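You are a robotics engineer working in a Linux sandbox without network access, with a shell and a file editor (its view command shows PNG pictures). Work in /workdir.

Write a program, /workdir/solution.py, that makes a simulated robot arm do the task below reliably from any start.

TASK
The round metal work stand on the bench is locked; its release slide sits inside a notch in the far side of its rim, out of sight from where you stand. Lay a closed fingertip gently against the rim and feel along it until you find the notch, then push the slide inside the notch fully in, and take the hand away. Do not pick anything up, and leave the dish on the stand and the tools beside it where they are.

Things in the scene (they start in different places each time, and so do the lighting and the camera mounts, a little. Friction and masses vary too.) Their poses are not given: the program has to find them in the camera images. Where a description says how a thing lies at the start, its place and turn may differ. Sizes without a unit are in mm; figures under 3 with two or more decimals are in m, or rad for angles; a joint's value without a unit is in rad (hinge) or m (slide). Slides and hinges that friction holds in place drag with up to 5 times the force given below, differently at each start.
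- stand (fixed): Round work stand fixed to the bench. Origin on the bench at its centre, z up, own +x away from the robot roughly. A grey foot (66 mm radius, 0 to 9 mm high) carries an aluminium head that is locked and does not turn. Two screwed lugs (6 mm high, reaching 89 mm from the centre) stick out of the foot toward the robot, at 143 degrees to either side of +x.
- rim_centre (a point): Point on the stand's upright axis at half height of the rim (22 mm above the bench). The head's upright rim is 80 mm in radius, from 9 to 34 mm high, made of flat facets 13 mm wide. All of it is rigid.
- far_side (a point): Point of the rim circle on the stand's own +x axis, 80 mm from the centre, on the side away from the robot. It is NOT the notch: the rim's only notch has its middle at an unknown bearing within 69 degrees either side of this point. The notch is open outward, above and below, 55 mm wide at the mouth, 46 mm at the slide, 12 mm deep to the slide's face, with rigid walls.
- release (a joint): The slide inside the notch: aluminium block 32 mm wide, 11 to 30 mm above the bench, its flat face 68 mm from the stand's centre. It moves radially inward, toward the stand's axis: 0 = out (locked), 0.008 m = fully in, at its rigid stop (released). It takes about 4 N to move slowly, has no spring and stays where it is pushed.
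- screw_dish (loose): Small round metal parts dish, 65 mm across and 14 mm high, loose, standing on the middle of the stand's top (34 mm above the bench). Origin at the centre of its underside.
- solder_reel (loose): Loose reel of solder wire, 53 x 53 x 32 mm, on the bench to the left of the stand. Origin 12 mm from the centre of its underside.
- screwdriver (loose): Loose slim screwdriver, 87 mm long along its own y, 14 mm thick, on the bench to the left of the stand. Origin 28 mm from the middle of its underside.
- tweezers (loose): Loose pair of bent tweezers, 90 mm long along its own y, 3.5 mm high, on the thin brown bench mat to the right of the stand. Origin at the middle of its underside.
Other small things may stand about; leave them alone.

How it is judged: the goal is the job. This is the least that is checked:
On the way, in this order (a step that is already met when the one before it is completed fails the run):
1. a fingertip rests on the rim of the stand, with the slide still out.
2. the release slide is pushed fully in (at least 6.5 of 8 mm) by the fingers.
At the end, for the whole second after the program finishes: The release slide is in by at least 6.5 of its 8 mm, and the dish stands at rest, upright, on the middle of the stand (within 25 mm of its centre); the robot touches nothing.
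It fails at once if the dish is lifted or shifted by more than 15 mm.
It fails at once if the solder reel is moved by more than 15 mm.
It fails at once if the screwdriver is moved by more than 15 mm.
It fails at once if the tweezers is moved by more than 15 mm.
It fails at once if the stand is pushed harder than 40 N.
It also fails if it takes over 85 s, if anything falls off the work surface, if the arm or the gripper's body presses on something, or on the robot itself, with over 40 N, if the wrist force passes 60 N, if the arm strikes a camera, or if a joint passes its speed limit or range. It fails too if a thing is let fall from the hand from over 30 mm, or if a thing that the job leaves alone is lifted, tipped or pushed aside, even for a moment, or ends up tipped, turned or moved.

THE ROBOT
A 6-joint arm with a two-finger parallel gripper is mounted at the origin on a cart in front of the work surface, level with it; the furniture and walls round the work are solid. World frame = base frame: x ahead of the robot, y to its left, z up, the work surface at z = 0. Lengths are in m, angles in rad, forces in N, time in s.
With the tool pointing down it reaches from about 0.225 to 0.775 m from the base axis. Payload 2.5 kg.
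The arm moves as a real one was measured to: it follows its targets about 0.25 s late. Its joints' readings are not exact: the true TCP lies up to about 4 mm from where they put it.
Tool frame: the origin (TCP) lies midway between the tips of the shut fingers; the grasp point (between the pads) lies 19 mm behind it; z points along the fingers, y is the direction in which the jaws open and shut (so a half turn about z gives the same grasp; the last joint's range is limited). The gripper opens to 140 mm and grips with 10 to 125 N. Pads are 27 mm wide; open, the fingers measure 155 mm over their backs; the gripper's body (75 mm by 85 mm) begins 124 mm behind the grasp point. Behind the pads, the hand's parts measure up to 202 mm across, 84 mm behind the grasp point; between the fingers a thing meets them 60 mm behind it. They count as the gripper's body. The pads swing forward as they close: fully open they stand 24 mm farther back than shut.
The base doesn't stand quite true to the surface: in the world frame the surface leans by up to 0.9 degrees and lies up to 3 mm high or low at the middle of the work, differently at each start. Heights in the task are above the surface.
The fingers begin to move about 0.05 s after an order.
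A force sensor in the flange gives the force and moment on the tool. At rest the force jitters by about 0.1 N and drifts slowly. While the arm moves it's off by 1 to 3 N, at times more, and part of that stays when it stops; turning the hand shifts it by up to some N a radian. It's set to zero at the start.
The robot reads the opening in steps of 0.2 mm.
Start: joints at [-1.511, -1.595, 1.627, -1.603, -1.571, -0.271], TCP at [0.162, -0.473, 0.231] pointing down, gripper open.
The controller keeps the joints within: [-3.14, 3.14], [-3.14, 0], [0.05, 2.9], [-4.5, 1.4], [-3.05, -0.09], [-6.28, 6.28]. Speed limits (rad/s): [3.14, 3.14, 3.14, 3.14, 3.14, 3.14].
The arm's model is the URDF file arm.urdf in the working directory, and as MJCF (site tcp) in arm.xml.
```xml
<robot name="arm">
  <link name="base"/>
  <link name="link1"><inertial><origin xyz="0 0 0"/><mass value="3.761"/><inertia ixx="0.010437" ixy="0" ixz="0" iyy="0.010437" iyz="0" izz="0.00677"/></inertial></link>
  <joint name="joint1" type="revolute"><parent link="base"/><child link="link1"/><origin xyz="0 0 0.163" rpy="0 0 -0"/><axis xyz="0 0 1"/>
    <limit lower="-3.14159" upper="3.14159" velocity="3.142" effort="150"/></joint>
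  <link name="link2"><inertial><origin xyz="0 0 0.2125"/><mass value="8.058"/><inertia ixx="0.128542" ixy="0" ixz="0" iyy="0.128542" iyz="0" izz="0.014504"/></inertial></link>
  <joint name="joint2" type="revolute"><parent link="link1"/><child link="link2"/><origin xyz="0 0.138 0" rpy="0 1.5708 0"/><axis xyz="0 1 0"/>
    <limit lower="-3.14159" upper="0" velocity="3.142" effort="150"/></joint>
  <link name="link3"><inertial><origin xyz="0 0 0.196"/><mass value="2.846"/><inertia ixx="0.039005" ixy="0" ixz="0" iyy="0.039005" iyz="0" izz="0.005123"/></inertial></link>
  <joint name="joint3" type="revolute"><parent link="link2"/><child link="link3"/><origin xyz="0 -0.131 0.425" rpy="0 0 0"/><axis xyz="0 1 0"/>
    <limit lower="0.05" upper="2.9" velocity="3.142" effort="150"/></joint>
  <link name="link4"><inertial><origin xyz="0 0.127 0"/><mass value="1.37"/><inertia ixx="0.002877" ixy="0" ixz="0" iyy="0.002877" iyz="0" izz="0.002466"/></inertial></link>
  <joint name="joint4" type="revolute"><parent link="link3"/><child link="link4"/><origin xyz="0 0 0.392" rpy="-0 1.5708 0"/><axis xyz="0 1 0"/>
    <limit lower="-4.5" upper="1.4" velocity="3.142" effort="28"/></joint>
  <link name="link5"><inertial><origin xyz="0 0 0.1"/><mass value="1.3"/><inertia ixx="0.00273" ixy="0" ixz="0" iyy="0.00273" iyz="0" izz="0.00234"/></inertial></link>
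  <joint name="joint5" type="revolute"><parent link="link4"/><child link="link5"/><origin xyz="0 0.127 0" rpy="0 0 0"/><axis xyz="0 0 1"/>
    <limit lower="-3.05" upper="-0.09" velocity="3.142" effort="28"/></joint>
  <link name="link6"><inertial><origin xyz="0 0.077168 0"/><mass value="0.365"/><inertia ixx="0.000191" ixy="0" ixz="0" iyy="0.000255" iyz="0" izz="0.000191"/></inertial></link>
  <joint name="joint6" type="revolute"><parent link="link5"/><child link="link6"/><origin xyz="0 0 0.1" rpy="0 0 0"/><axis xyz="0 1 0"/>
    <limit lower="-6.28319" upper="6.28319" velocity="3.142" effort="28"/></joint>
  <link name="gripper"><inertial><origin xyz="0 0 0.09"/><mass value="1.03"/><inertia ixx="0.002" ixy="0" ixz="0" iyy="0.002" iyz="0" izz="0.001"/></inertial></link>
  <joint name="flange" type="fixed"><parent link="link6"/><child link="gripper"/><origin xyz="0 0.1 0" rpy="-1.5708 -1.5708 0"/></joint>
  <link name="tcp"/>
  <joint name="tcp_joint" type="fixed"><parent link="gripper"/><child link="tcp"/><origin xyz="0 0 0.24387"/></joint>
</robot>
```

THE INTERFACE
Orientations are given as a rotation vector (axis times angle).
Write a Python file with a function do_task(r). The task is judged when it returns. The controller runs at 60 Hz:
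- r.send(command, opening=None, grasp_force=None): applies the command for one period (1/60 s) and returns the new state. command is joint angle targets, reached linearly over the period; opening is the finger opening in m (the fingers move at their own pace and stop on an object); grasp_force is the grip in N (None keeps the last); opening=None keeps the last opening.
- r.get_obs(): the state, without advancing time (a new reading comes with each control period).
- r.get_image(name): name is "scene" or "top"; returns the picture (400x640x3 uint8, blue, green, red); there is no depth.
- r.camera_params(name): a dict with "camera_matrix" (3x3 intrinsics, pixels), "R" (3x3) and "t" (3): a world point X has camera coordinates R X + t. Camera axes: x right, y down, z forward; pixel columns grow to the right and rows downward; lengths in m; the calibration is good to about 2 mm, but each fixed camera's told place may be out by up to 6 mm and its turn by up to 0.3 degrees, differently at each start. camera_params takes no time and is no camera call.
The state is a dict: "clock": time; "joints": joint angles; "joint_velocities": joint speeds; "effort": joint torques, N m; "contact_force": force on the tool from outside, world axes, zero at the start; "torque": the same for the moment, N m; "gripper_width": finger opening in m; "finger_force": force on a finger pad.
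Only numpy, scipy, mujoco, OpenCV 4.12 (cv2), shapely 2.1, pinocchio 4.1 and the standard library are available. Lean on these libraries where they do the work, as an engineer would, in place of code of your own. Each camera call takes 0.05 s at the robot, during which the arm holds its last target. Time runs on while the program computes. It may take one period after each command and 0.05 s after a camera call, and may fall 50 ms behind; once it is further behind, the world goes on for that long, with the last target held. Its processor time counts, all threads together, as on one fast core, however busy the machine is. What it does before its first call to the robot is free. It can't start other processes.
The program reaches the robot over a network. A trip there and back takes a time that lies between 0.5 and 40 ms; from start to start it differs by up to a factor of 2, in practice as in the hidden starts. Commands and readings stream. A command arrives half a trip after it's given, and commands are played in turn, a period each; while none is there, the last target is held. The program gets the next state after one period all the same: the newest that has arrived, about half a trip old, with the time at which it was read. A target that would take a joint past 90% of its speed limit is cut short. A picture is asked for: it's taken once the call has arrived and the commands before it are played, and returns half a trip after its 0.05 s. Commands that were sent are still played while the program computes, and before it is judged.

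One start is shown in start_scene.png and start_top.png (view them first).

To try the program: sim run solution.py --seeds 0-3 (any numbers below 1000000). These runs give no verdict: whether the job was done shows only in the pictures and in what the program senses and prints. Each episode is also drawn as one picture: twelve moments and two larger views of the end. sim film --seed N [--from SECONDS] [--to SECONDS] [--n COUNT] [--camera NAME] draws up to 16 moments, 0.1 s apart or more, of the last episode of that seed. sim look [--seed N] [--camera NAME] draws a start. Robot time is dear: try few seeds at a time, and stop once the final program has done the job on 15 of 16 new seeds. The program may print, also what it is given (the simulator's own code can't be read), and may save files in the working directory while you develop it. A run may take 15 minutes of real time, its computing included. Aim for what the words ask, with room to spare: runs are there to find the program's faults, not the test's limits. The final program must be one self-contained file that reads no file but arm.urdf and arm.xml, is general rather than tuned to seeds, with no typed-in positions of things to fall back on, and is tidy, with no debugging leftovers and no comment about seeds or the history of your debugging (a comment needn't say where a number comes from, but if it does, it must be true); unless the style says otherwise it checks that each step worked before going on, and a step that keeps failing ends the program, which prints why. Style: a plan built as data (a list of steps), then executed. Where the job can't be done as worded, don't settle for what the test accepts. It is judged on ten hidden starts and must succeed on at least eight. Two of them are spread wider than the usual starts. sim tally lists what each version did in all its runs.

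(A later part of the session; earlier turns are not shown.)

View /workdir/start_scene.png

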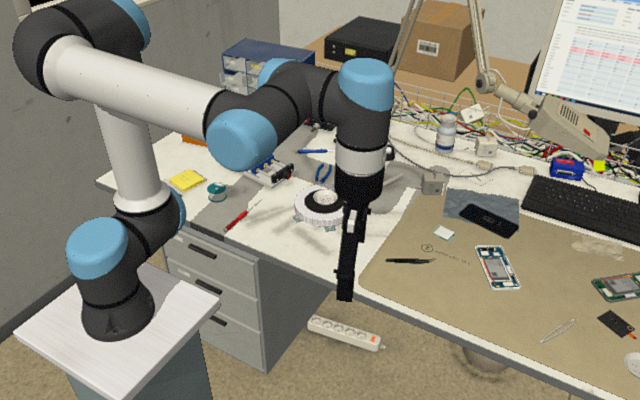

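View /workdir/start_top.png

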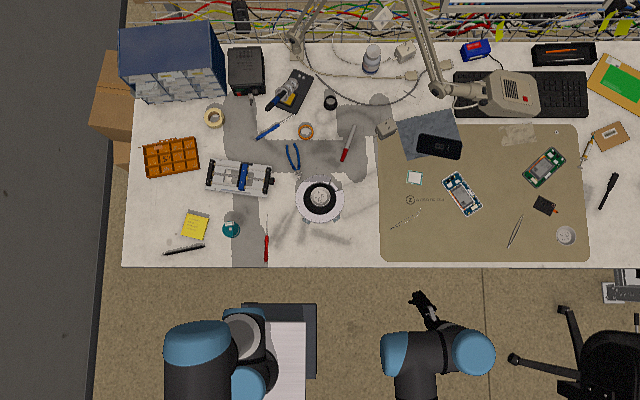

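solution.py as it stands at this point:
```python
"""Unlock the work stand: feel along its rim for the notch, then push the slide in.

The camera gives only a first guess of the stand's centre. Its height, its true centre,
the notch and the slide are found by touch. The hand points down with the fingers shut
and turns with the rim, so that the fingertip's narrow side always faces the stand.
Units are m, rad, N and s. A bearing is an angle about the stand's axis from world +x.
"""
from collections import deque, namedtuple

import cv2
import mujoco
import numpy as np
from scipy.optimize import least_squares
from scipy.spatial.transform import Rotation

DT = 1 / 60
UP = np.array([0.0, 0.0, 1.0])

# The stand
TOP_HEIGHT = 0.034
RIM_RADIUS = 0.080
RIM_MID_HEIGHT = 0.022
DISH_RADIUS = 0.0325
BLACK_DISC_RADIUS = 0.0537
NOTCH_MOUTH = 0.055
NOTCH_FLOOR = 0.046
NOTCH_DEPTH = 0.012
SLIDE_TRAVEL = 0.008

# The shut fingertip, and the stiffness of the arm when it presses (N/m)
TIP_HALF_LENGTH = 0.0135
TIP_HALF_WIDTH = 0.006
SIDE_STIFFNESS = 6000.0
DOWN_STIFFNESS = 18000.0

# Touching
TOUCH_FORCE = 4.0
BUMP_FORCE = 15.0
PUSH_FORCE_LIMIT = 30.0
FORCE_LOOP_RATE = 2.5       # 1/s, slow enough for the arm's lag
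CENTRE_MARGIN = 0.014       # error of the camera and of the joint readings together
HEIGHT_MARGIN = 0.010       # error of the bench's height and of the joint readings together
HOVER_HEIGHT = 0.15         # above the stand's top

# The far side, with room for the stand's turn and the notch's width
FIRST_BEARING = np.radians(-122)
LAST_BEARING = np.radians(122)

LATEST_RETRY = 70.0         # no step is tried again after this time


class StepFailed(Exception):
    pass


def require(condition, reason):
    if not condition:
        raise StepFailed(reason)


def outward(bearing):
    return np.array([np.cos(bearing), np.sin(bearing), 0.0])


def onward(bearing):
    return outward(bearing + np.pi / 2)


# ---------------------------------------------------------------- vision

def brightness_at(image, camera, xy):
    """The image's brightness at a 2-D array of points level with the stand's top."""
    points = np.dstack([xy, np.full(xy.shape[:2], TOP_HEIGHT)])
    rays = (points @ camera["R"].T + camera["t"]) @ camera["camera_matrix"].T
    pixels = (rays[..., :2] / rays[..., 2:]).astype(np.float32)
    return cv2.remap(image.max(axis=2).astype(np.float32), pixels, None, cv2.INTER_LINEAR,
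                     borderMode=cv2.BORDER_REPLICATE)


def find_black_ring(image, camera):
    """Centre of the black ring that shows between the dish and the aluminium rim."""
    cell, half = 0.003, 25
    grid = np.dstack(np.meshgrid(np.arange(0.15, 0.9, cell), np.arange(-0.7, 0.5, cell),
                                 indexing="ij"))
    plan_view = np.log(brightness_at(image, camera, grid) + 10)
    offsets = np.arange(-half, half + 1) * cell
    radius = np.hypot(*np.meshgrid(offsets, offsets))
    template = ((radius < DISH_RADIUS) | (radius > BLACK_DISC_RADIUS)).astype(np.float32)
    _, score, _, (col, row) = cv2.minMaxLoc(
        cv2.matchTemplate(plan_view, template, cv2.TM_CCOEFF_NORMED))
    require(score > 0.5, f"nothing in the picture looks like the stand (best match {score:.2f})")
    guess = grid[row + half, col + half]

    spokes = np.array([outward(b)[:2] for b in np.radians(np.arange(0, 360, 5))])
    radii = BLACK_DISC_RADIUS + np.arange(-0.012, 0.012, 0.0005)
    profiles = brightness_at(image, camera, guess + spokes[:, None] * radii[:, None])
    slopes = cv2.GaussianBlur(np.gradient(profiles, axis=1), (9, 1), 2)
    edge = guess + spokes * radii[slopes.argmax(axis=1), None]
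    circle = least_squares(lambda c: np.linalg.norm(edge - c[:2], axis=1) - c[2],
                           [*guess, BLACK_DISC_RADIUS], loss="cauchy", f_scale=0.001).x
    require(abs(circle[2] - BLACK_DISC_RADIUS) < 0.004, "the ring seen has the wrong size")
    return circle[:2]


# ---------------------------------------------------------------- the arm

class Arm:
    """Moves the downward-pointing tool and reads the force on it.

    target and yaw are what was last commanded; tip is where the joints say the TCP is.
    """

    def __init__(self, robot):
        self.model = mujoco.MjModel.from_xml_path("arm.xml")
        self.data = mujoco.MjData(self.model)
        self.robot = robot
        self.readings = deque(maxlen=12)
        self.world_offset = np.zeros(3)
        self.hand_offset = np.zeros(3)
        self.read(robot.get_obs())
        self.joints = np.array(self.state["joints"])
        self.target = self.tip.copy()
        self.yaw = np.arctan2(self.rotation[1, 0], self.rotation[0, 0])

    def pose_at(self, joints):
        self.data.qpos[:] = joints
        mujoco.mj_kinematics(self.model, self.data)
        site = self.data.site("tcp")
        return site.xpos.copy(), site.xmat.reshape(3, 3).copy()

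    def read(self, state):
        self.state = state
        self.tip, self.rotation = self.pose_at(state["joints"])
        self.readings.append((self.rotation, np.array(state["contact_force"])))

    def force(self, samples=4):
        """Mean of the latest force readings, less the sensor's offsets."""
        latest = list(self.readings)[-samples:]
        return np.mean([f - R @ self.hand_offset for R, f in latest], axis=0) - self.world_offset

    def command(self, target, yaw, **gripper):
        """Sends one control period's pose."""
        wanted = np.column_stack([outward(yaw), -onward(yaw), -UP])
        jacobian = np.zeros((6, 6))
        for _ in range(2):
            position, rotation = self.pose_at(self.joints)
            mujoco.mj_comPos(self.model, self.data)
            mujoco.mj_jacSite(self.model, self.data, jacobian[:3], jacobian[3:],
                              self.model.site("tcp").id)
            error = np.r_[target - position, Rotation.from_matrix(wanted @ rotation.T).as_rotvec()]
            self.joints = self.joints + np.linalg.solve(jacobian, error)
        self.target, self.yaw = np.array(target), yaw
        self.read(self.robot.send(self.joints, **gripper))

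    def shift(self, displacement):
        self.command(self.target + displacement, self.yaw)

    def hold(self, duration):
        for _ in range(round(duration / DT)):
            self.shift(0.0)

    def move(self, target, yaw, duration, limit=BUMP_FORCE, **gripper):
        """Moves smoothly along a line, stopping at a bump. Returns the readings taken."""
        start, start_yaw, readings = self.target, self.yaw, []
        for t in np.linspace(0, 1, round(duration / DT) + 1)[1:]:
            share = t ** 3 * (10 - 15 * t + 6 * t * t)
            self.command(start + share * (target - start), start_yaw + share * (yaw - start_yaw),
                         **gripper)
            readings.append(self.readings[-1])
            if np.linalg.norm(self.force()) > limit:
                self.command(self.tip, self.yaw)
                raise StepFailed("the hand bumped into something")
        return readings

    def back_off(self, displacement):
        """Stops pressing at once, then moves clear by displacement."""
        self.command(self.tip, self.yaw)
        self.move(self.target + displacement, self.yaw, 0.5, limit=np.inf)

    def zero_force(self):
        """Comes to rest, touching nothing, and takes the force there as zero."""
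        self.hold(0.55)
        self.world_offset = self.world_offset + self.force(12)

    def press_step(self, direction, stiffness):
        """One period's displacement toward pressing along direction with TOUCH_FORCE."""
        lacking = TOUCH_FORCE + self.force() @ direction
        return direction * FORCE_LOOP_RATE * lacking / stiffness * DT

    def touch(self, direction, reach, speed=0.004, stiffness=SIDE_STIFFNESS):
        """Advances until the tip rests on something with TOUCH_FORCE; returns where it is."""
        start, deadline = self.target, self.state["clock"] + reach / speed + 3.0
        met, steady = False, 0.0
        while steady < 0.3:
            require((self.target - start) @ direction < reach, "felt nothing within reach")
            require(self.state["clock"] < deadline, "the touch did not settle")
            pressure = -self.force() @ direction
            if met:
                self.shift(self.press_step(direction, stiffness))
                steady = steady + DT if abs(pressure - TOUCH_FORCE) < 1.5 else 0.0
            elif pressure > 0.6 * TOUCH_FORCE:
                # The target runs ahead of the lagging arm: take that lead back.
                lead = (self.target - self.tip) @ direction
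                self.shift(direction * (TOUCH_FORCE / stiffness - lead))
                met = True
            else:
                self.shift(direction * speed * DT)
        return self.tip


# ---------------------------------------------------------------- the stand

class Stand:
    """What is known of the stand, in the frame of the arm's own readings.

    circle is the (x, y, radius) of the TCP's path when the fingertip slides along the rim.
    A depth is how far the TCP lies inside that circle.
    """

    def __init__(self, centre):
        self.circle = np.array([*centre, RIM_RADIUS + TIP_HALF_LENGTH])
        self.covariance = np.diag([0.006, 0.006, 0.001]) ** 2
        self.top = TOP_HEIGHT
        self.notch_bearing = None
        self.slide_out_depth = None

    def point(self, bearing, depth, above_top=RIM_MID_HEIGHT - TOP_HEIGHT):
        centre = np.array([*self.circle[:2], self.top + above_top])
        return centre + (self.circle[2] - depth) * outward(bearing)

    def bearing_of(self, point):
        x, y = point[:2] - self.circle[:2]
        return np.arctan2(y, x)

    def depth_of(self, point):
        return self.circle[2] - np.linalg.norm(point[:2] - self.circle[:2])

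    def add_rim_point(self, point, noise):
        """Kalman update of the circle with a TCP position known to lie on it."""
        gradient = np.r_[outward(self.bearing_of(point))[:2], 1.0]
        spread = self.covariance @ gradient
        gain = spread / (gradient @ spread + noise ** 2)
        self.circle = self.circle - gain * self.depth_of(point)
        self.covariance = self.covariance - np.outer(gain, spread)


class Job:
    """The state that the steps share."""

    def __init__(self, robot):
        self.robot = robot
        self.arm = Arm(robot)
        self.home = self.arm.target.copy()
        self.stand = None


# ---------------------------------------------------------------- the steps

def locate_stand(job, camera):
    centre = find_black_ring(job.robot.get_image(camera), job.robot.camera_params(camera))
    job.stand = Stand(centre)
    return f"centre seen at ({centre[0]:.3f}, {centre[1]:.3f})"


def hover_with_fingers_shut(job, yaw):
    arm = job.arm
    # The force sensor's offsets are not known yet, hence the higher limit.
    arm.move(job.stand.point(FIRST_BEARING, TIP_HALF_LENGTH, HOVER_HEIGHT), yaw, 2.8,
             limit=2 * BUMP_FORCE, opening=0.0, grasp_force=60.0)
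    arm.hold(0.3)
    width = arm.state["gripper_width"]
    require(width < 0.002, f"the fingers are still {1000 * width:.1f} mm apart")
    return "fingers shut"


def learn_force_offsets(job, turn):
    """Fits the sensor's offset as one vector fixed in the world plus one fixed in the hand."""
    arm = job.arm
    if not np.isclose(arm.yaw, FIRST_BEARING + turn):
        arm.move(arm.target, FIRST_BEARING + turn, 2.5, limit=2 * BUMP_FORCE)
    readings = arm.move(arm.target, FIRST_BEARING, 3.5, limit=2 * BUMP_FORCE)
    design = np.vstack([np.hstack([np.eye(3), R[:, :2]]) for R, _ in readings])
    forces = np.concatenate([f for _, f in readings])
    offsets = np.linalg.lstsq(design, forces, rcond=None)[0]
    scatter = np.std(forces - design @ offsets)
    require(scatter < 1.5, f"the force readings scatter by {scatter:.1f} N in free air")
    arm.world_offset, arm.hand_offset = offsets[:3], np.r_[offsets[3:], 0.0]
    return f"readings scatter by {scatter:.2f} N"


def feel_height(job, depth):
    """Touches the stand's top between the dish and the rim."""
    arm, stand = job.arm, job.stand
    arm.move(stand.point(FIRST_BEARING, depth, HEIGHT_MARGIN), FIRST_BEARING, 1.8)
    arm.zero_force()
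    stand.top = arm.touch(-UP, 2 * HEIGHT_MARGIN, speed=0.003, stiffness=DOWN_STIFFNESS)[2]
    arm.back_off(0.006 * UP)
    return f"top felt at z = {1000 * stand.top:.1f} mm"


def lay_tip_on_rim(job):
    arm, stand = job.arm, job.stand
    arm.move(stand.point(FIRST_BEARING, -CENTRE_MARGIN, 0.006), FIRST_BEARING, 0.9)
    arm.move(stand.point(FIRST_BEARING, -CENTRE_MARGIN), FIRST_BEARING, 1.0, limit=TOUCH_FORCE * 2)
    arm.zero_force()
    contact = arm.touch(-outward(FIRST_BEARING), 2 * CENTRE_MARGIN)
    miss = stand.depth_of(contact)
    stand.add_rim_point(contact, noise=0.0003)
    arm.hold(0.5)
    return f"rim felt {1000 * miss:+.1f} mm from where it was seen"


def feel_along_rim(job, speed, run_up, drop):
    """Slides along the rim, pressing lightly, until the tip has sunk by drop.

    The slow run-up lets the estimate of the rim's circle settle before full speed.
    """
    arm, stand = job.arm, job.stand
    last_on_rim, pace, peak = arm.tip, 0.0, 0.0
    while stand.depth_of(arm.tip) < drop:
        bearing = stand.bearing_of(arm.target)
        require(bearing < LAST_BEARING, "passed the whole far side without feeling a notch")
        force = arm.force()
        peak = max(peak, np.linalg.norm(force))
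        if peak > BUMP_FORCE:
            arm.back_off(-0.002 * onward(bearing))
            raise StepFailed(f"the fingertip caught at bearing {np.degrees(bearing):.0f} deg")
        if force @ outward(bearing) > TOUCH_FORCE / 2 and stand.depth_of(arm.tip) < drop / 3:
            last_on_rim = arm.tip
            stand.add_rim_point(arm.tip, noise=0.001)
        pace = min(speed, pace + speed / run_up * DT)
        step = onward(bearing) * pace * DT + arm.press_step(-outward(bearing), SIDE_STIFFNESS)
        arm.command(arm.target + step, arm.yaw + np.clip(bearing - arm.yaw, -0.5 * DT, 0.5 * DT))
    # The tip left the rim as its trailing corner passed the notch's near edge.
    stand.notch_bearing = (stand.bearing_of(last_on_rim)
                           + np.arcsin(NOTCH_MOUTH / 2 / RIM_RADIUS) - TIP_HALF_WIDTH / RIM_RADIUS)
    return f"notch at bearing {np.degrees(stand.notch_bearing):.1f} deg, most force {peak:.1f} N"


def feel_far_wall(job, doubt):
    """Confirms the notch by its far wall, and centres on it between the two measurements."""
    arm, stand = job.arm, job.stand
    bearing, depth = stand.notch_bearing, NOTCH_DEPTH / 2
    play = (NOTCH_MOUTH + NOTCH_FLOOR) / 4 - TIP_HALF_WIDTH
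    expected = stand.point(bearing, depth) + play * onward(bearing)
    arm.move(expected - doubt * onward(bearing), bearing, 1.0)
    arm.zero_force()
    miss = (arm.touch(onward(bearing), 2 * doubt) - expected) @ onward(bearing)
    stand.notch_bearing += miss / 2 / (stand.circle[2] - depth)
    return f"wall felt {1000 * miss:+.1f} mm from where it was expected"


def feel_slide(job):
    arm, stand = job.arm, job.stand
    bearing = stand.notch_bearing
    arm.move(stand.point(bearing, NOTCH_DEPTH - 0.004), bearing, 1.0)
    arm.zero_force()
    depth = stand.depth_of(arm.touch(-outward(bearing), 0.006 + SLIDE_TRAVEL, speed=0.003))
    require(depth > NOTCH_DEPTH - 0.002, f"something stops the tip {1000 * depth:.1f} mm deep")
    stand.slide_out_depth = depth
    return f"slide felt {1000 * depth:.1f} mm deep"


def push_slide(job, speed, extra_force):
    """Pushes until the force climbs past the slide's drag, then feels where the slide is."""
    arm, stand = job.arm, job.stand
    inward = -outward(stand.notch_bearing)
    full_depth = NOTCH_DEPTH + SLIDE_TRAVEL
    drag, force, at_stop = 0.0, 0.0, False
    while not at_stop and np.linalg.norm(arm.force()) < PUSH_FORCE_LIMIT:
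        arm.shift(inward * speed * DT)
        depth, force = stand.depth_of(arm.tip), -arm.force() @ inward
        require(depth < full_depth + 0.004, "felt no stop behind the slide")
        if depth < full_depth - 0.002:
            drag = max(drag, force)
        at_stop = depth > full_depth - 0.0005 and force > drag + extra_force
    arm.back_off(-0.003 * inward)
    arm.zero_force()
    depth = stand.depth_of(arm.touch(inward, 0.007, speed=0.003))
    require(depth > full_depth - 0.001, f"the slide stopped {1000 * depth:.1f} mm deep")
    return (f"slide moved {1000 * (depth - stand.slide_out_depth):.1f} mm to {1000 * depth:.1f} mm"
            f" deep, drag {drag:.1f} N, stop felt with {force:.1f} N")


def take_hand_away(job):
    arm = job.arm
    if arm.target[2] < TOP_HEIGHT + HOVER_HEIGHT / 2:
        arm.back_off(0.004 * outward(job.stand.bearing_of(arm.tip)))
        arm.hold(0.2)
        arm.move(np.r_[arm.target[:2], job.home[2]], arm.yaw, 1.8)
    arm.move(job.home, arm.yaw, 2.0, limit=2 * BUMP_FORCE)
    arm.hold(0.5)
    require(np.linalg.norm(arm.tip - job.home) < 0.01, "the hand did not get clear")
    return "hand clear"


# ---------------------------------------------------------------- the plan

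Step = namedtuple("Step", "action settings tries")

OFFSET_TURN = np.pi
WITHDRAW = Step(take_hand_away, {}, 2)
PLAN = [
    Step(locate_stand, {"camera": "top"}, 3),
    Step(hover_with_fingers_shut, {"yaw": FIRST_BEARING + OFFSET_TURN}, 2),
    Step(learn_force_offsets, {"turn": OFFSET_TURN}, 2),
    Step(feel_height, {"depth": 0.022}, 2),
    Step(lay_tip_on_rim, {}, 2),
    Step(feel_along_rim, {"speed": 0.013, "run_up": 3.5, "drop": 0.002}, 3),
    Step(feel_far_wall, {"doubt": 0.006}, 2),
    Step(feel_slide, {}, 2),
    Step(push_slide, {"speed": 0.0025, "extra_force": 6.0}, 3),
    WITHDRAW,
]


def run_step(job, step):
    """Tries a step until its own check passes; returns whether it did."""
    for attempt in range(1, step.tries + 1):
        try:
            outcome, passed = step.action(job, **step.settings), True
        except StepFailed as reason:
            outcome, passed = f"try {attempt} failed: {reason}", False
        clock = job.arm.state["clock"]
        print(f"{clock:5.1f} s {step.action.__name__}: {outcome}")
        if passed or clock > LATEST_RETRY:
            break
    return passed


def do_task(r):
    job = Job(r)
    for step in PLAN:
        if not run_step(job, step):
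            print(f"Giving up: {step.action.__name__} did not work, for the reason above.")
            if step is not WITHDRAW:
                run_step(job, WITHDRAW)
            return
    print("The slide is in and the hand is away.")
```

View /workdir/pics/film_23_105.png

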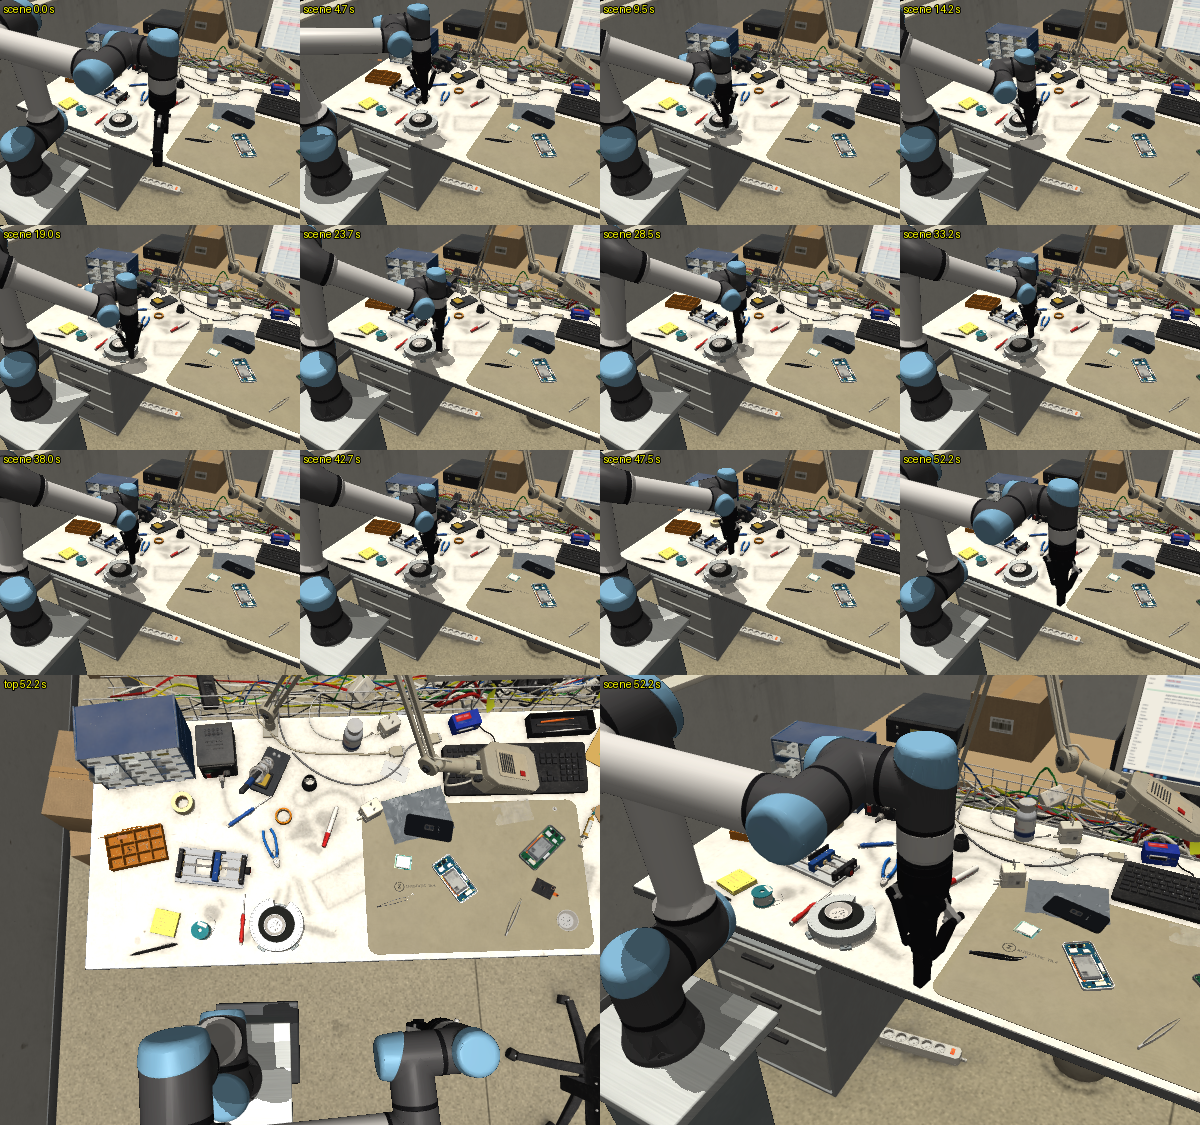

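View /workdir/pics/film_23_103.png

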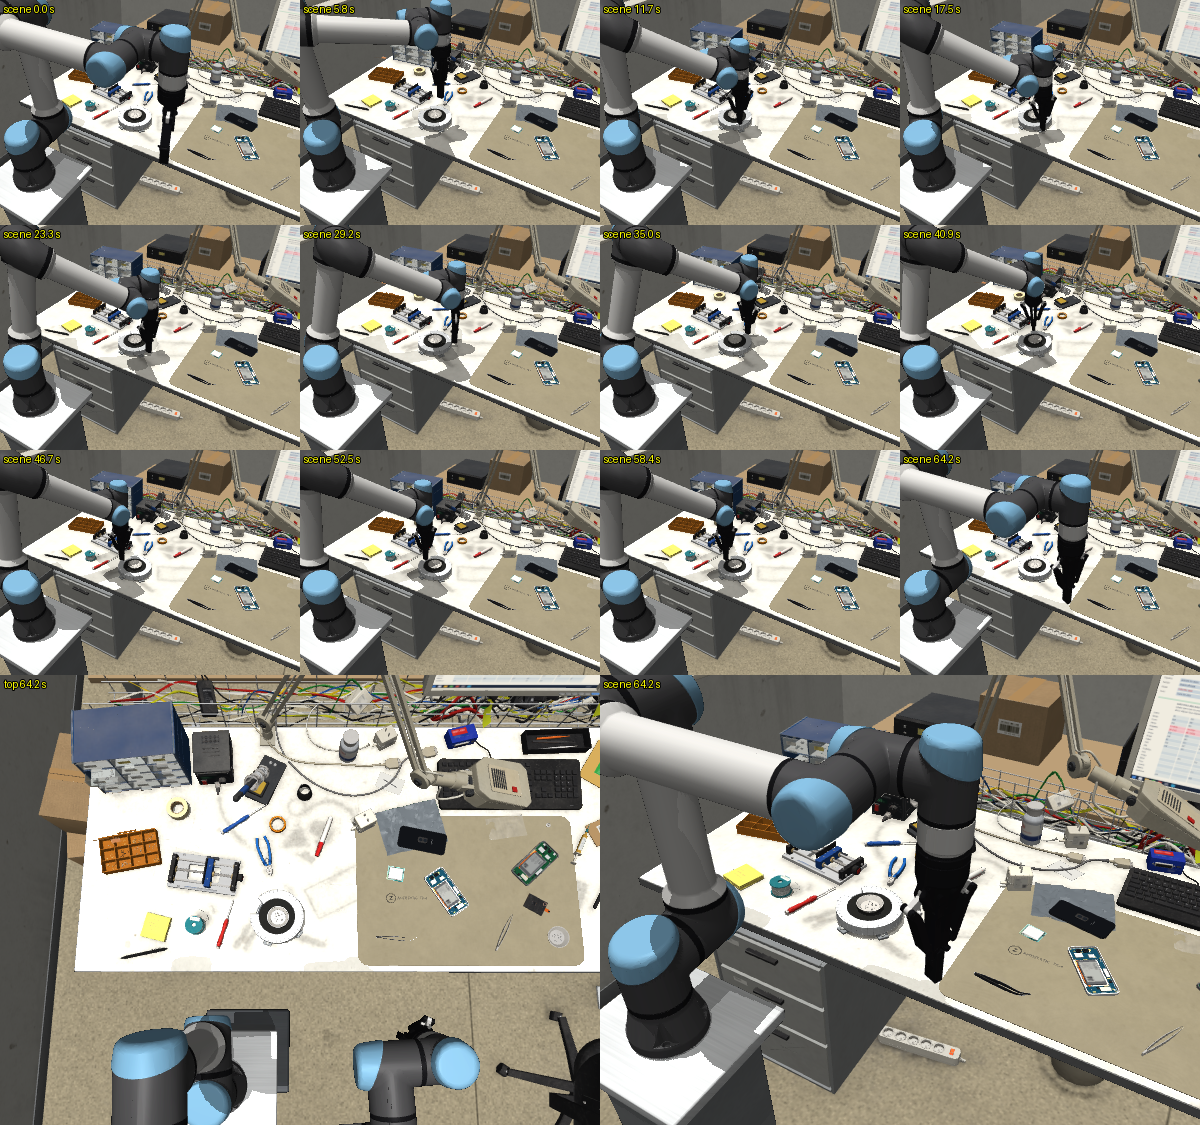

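```bash
cd /workdir; sed -i 's/^CENTRE_MARGIN = 0.014/CENTRE_MARGIN = 0.019/; s/^HEIGHT_MARGIN = 0.010/HEIGHT_MARGIN = 0.012/; s/arm.touch(-outward(FIRST_BEARING), 2 \* CENTRE_MARGIN)/arm.touch(-outward(FIRST_BEARING), 2 * CENTRE_MARGIN, speed=0.005)/' solution.py; sim run solution.py --seeds 200-207 > r1.txt; grep -E "seed.*ran|peaks|fail|Giving|height|lay_tip|along|push|Error" r1.txt | sed 's/peaks.*limit)//'
```

```text
seed 200: ran (59.25 s)
  : {'wrist_N': 22.45, 'joint_speed': 0.52}
     13.9 s feel_height: top felt at z = 35.5 mm
     22.7 s lay_tip_on_rim: rim felt +6.0 mm from where it was seen
     39.1 s feel_along_rim: notch at bearing -0.1 deg, most force 7.5 N
     52.9 s push_slide: slide moved 8.0 mm to 20.1 mm deep, drag 13.3 N, stop felt with 19.4 N
seed 201: ran (61.42 s)
  : {'wrist_N': 20.91, 'joint_speed': 0.52}
     15.3 s feel_height: top felt at z = 31.2 mm
     22.1 s lay_tip_on_rim: rim felt -2.9 mm from where it was seen
     41.0 s feel_along_rim: notch at bearing 17.9 deg, most force 7.9 N
     55.1 s push_slide: slide moved 8.0 mm to 20.2 mm deep, drag 12.6 N, stop felt with 18.9 N
seed 202: ran (56.05 s)
  : {'wrist_N': 20.41, 'joint_speed': 0.52}
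     14.5 s feel_height: top felt at z = 33.7 mm
     21.8 s lay_tip_on_rim: rim felt -0.3 mm from where it was seen
     35.0 s feel_along_rim: notch at bearing -24.7 deg, most force 6.5 N
     49.7 s push_slide: slide moved 8.0 mm to 20.1 mm deep, drag 11.0 N, stop felt with 17.2 N
seed 203: ran (51.02 s)
  : {'wrist_N': 22.72, 'joint_speed': 0.52}
     12.2 s feel_height: top felt at z = 39.8 mm
     18.4 s lay_tip_on_rim: rim felt -6.0 mm from where it was seen
     30.5 s feel_along_rim: notch at bearing -37.2 deg, most force 7.8 N
     44.7 s push_slide: slide moved 8.1 mm to 20.0 mm deep, drag 13.1 N, stop felt with 19.3 N
seed 204: ran (48.3 s)
  : {'wrist_N': 22.25, 'joint_speed': 0.52}
     13.2 s feel_height: top felt at z = 37.6 mm
     20.8 s lay_tip_on_rim: rim felt +0.9 mm from where it was seen
     27.9 s feel_along_rim: notch at bearing -71.8 deg, most force 6.4 N
     42.0 s push_slide: slide moved 8.1 mm to 20.0 mm deep, drag 12.2 N, stop felt with 18.3 N
seed 205: ran (58.08 s)
  : {'wrist_N': 23.25, 'joint_speed': 0.52}
     14.2 s feel_height: top felt at z = 34.7 mm
     21.8 s lay_tip_on_rim: rim felt +0.1 mm from where it was seen
     37.1 s feel_along_rim: notch at bearing -11.7 deg, most force 7.4 N
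     51.7 s push_slide: slide moved 8.1 mm to 20.0 mm deep, drag 13.0 N, stop felt with 19.3 N
seed 206: ran (66.9 s)
  : {'wrist_N': 14.84, 'joint_speed': 0.52}
     14.6 s feel_height: top felt at z = 33.3 mm
     22.6 s lay_tip_on_rim: rim felt +3.5 mm from where it was seen
     46.6 s feel_along_rim: notch at bearing 59.8 deg, most force 6.9 N
     60.6 s push_slide: slide moved 8.1 mm to 20.3 mm deep, drag 7.6 N, stop felt with 13.7 N
seed 207: ran (64.17 s)
  : {'wrist_N': 16.16, 'joint_speed': 0.52}
     12.8 s feel_height: top felt at z = 39.0 mm
     20.9 s lay_tip_on_rim: rim felt +4.1 mm from where it was seen
     43.8 s feel_along_rim: notch at bearing 49.9 deg, most force 7.1 N
     57.8 s push_slide: slide moved 8.0 mm to 20.2 mm deep, drag 8.2 N, stop felt with 14.3 N
```

```bash
cd /workdir; sim run solution.py --seeds 208-215 > r2.txt; grep -E "seed.*ran|peaks|fail|Giving|lay_tip|along|push|Error" r2.txt | sed 's/peaks.*limit)//'; grep -c "hand is away" r1.txt r2.txt; sim tally; python3 - <<'E'
import cv2,glob,numpy as np
T=[]
for s in range(200,216):
    i=cv2.imread(glob.glob(f'pics/film_*_{s}.png')[0]); T.append(np.vstack([cv2.resize(i[0:225,0:300][70:170,60:220],(400,250),interpolation=2),cv2.resize(i[675:,600:][140:340,120:440],(400,250),interpolation=2)]))
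for n,k in (('a',0),('b',8)): cv2.imwrite(n+'.png',np.vstack([np.hstack(T[k:k+4]),np.hstack(T[k+4:k+8])]))
E
```

View /workdir/a.png

View /workdir/b.png

```text
seed 208: ran (64.13 s)
  : {'wrist_N': 12.74, 'joint_speed': 0.52}
     21.1 s lay_tip_on_rim: rim felt +0.7 mm from where it was seen
     43.8 s feel_along_rim: notch at bearing 50.5 deg, most force 7.4 N
     57.8 s push_slide: slide moved 8.0 mm to 20.3 mm deep, drag 5.9 N, stop felt with 12.0 N
seed 209: ran (51.08 s)
  : {'wrist_N': 22.64, 'joint_speed': 0.52}
     21.8 s lay_tip_on_rim: rim felt +7.2 mm from where it was seen
     30.6 s feel_along_rim: notch at bearing -59.2 deg, most force 6.7 N
     44.8 s push_slide: slide moved 8.1 mm to 19.9 mm deep, drag 13.0 N, stop felt with 19.2 N
seed 210: ran (50.23 s)
  : {'wrist_N': 23.35, 'joint_speed': 0.52}
     22.9 s lay_tip_on_rim: rim felt +9.8 mm from where it was seen
     29.8 s feel_along_rim: notch at bearing -73.9 deg, most force 6.4 N
     43.9 s push_slide: slide moved 8.1 mm to 19.9 mm deep, drag 12.6 N, stop felt with 18.7 N
seed 211: ran (58.2 s)
  : {'wrist_N': 18.68, 'joint_speed': 0.52}
     22.3 s lay_tip_on_rim: rim felt +4.4 mm from where it was seen
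     37.3 s feel_along_rim: notch at bearing -11.5 deg, most force 6.6 N
     51.9 s push_slide: slide moved 8.0 mm to 20.0 mm deep, drag 8.9 N, stop felt with 15.1 N
seed 212: ran (52.42 s)
  : {'wrist_N': 23.77, 'joint_speed': 0.52}
     20.8 s lay_tip_on_rim: rim felt -0.6 mm from where it was seen
     31.8 s feel_along_rim: notch at bearing -40.7 deg, most force 6.6 N
     46.1 s push_slide: slide moved 8.0 mm to 19.9 mm deep, drag 12.5 N, stop felt with 18.7 N
seed 213: ran (57.42 s)
  : {'wrist_N': 23.26, 'joint_speed': 0.52}
     21.4 s lay_tip_on_rim: rim felt -0.3 mm from where it was seen
     36.7 s feel_along_rim: notch at bearing -10.0 deg, most force 9.0 N
     51.1 s push_slide: slide moved 8.1 mm to 20.0 mm deep, drag 12.7 N, stop felt with 19.0 N
seed 214: ran (59.17 s)
  : {'wrist_N': 13.5, 'joint_speed': 0.52}
     22.4 s lay_tip_on_rim: rim felt +4.6 mm from where it was seen
     39.2 s feel_along_rim: notch at bearing 2.5 deg, most force 7.4 N
     52.8 s push_slide: slide moved 8.0 mm to 20.1 mm deep, drag 5.2 N, stop felt with 11.2 N
seed 215: ran (57.73 s)
  : {'wrist_N': 13.09, 'joint_speed': 0.52}
     20.1 s lay_tip_on_rim: rim felt -1.5 mm from where it was seen
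     37.7 s feel_along_rim: notch at bearing 7.3 deg, most force 7.1 N
     51.4 s push_slide: slide moved 7.9 mm to 20.1 mm deep, drag 5.2 N, stop felt with 11.3 N
r1.txt:8
r2.txt:8
version 1, grab.py: 6 runs, on seeds 0-5; peak wrist force 0 N, highest fall 0 mm, largest shift of a thing to be left alone 0 mm
version 2, exp1.py: 2 runs, on seeds 0-1; peak wrist force 21 N, highest fall 0 mm, largest shift of a thing to be left alone 0 mm
version 3, dev.py: 3 runs, on seeds 0-2; peak wrist force 22 N, highest fall 0 mm, largest shift of a thing to be left alone 0 mm
version 4, dev.py: 4 runs, on seeds 3-6; peak wrist force 24 N, highest fall 0 mm, largest shift of a thing to be left alone 0 mm
version 5, solution.py: 8 runs, on seeds 100-107; peak wrist force 24 N, highest fall 0 mm, largest shift of a thing to be left alone 0 mm
version 6, solution.py as it stands: 16 runs, on seeds 200-215; peak wrist force 24 N, highest fall 0 mm, largest shift of a thing to be left alone 0 mm
```

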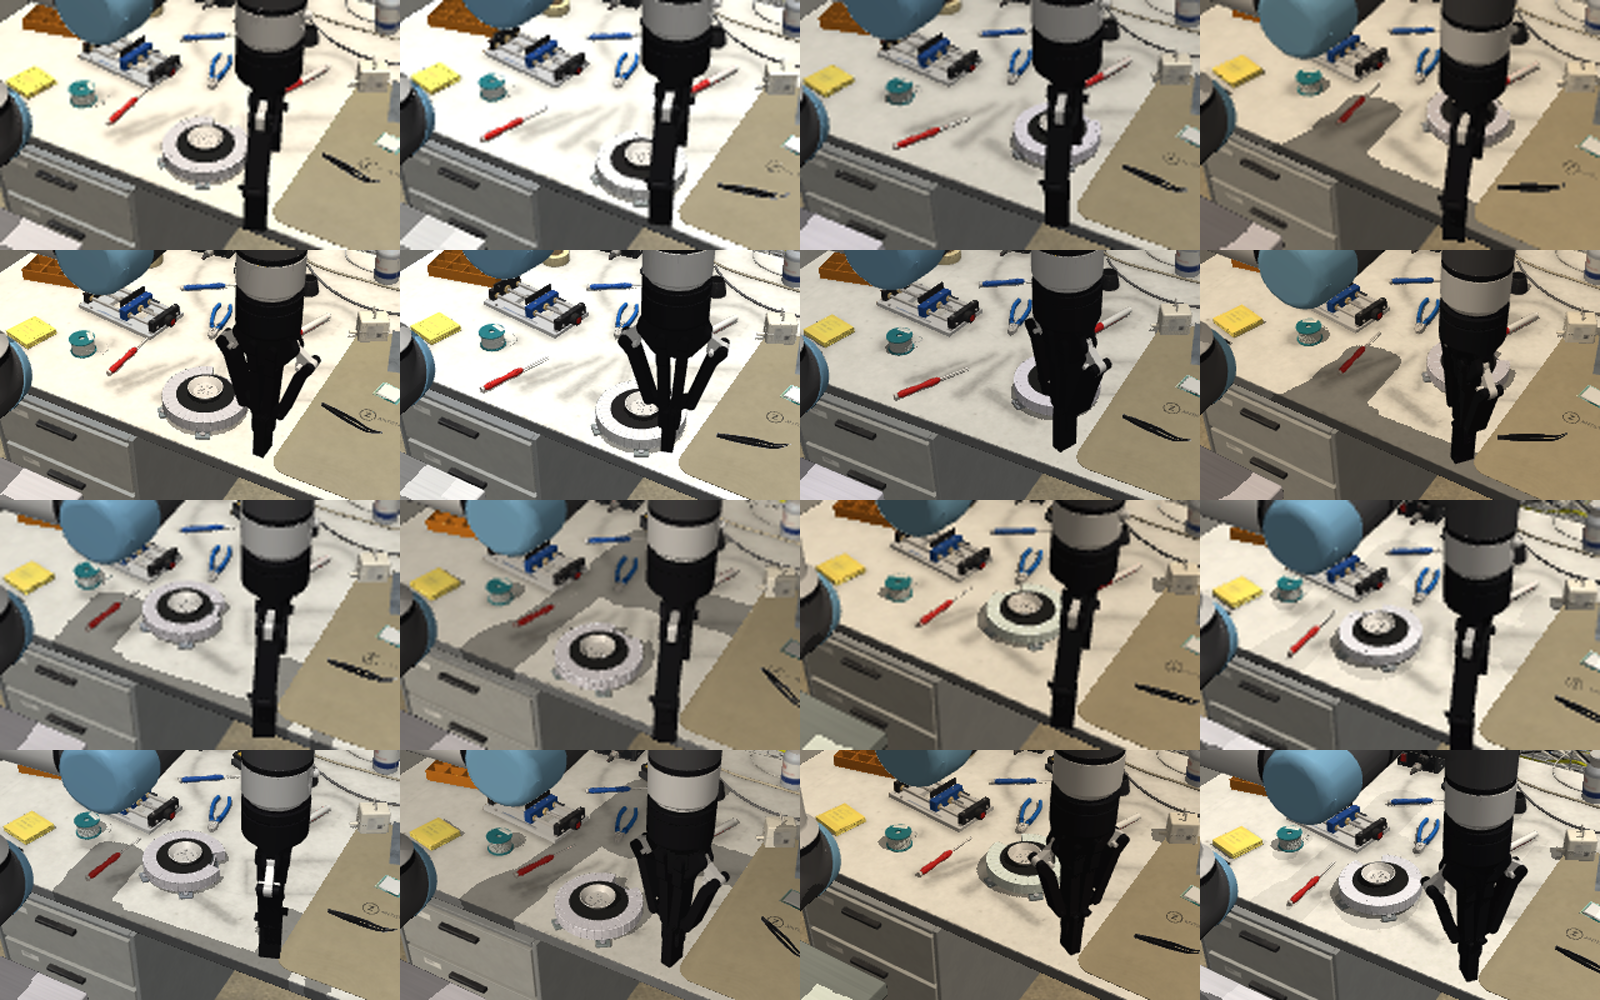

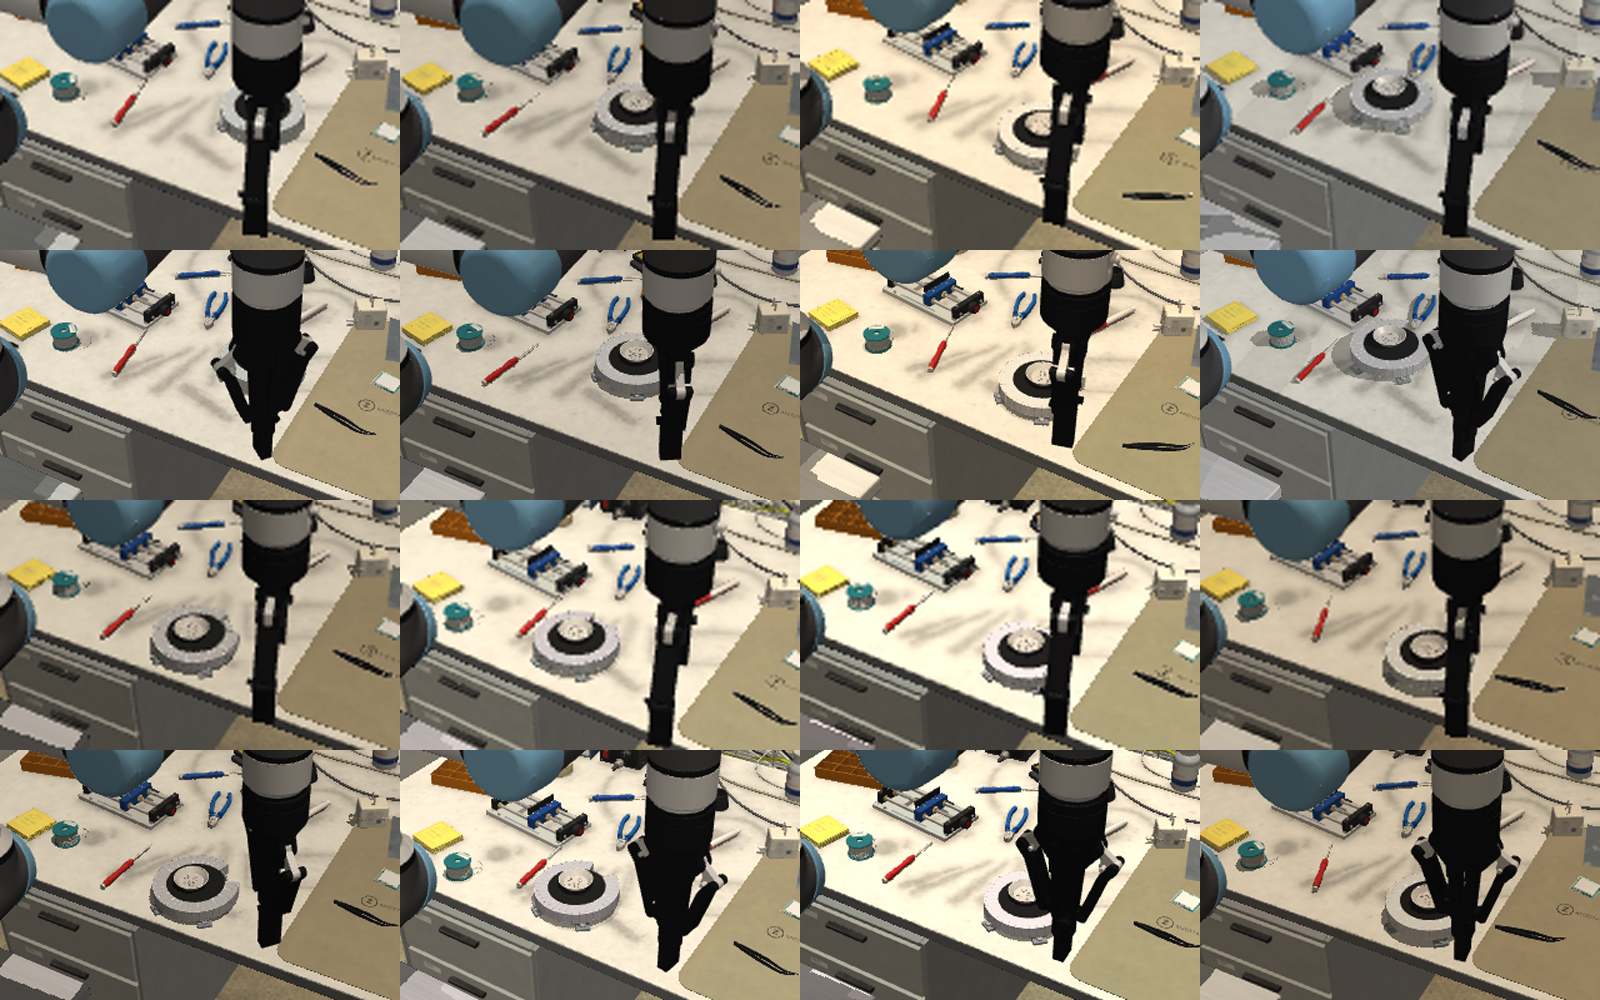

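```bash
cd /workdir; rm -rf base.py exp1.py grab.py dev.py devtail.py inj.py p[1-4].py plot.py t.py v.py a.png b.png r1.txt r2.txt data __pycache__; ls; grep -niE "seed|debug|pickle|open\(" solution.py; tail -50 solution.py
```

```text
arm.urdf
arm.xml
pics
solution.py
start_scene.png
start_top.png
        arm.move(np.r_[arm.target[:2], job.home[2]], arm.yaw, 1.8)
    arm.move(job.home, arm.yaw, 2.0, limit=2 * BUMP_FORCE)
    arm.hold(0.5)
    require(np.linalg.norm(arm.tip - job.home) < 0.01, "the hand did not get clear")
    return "hand clear"


# ---------------------------------------------------------------- the plan

Step = namedtuple("Step", "action settings tries")

OFFSET_TURN = np.pi
WITHDRAW = Step(take_hand_away, {}, 2)
PLAN = [
    Step(locate_stand, {"camera": "top"}, 3),
    Step(hover_with_fingers_shut, {"yaw": FIRST_BEARING + OFFSET_TURN}, 2),
    Step(learn_force_offsets, {"turn": OFFSET_TURN}, 2),
    Step(feel_height, {"depth": 0.022}, 2),
    Step(lay_tip_on_rim, {}, 2),
    Step(feel_along_rim, {"speed": 0.013, "run_up": 3.5, "drop": 0.002}, 3),
    Step(feel_far_wall, {"doubt": 0.006}, 2),
    Step(feel_slide, {}, 2),
    Step(push_slide, {"speed": 0.0025, "extra_force": 6.0}, 3),
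    WITHDRAW,
]


def run_step(job, step):
    """Tries a step until its own check passes; returns whether it did."""
    for attempt in range(1, step.tries + 1):
        try:
            outcome, passed = step.action(job, **step.settings), True
        except StepFailed as reason:
            outcome, passed = f"try {attempt} failed: {reason}", False
        clock = job.arm.state["clock"]
        print(f"{clock:5.1f} s {step.action.__name__}: {outcome}")
        if passed or clock > LATEST_RETRY:
            break
    return passed


def do_task(r):
    job = Job(r)
    for step in PLAN:
        if not run_step(job, step):
            print(f"Giving up: {step.action.__name__} did not work, for the reason above.")
            if step is not WITHDRAW:
                run_step(job, WITHDRAW)
            return
    print("The slide is in and the hand is away.")
```

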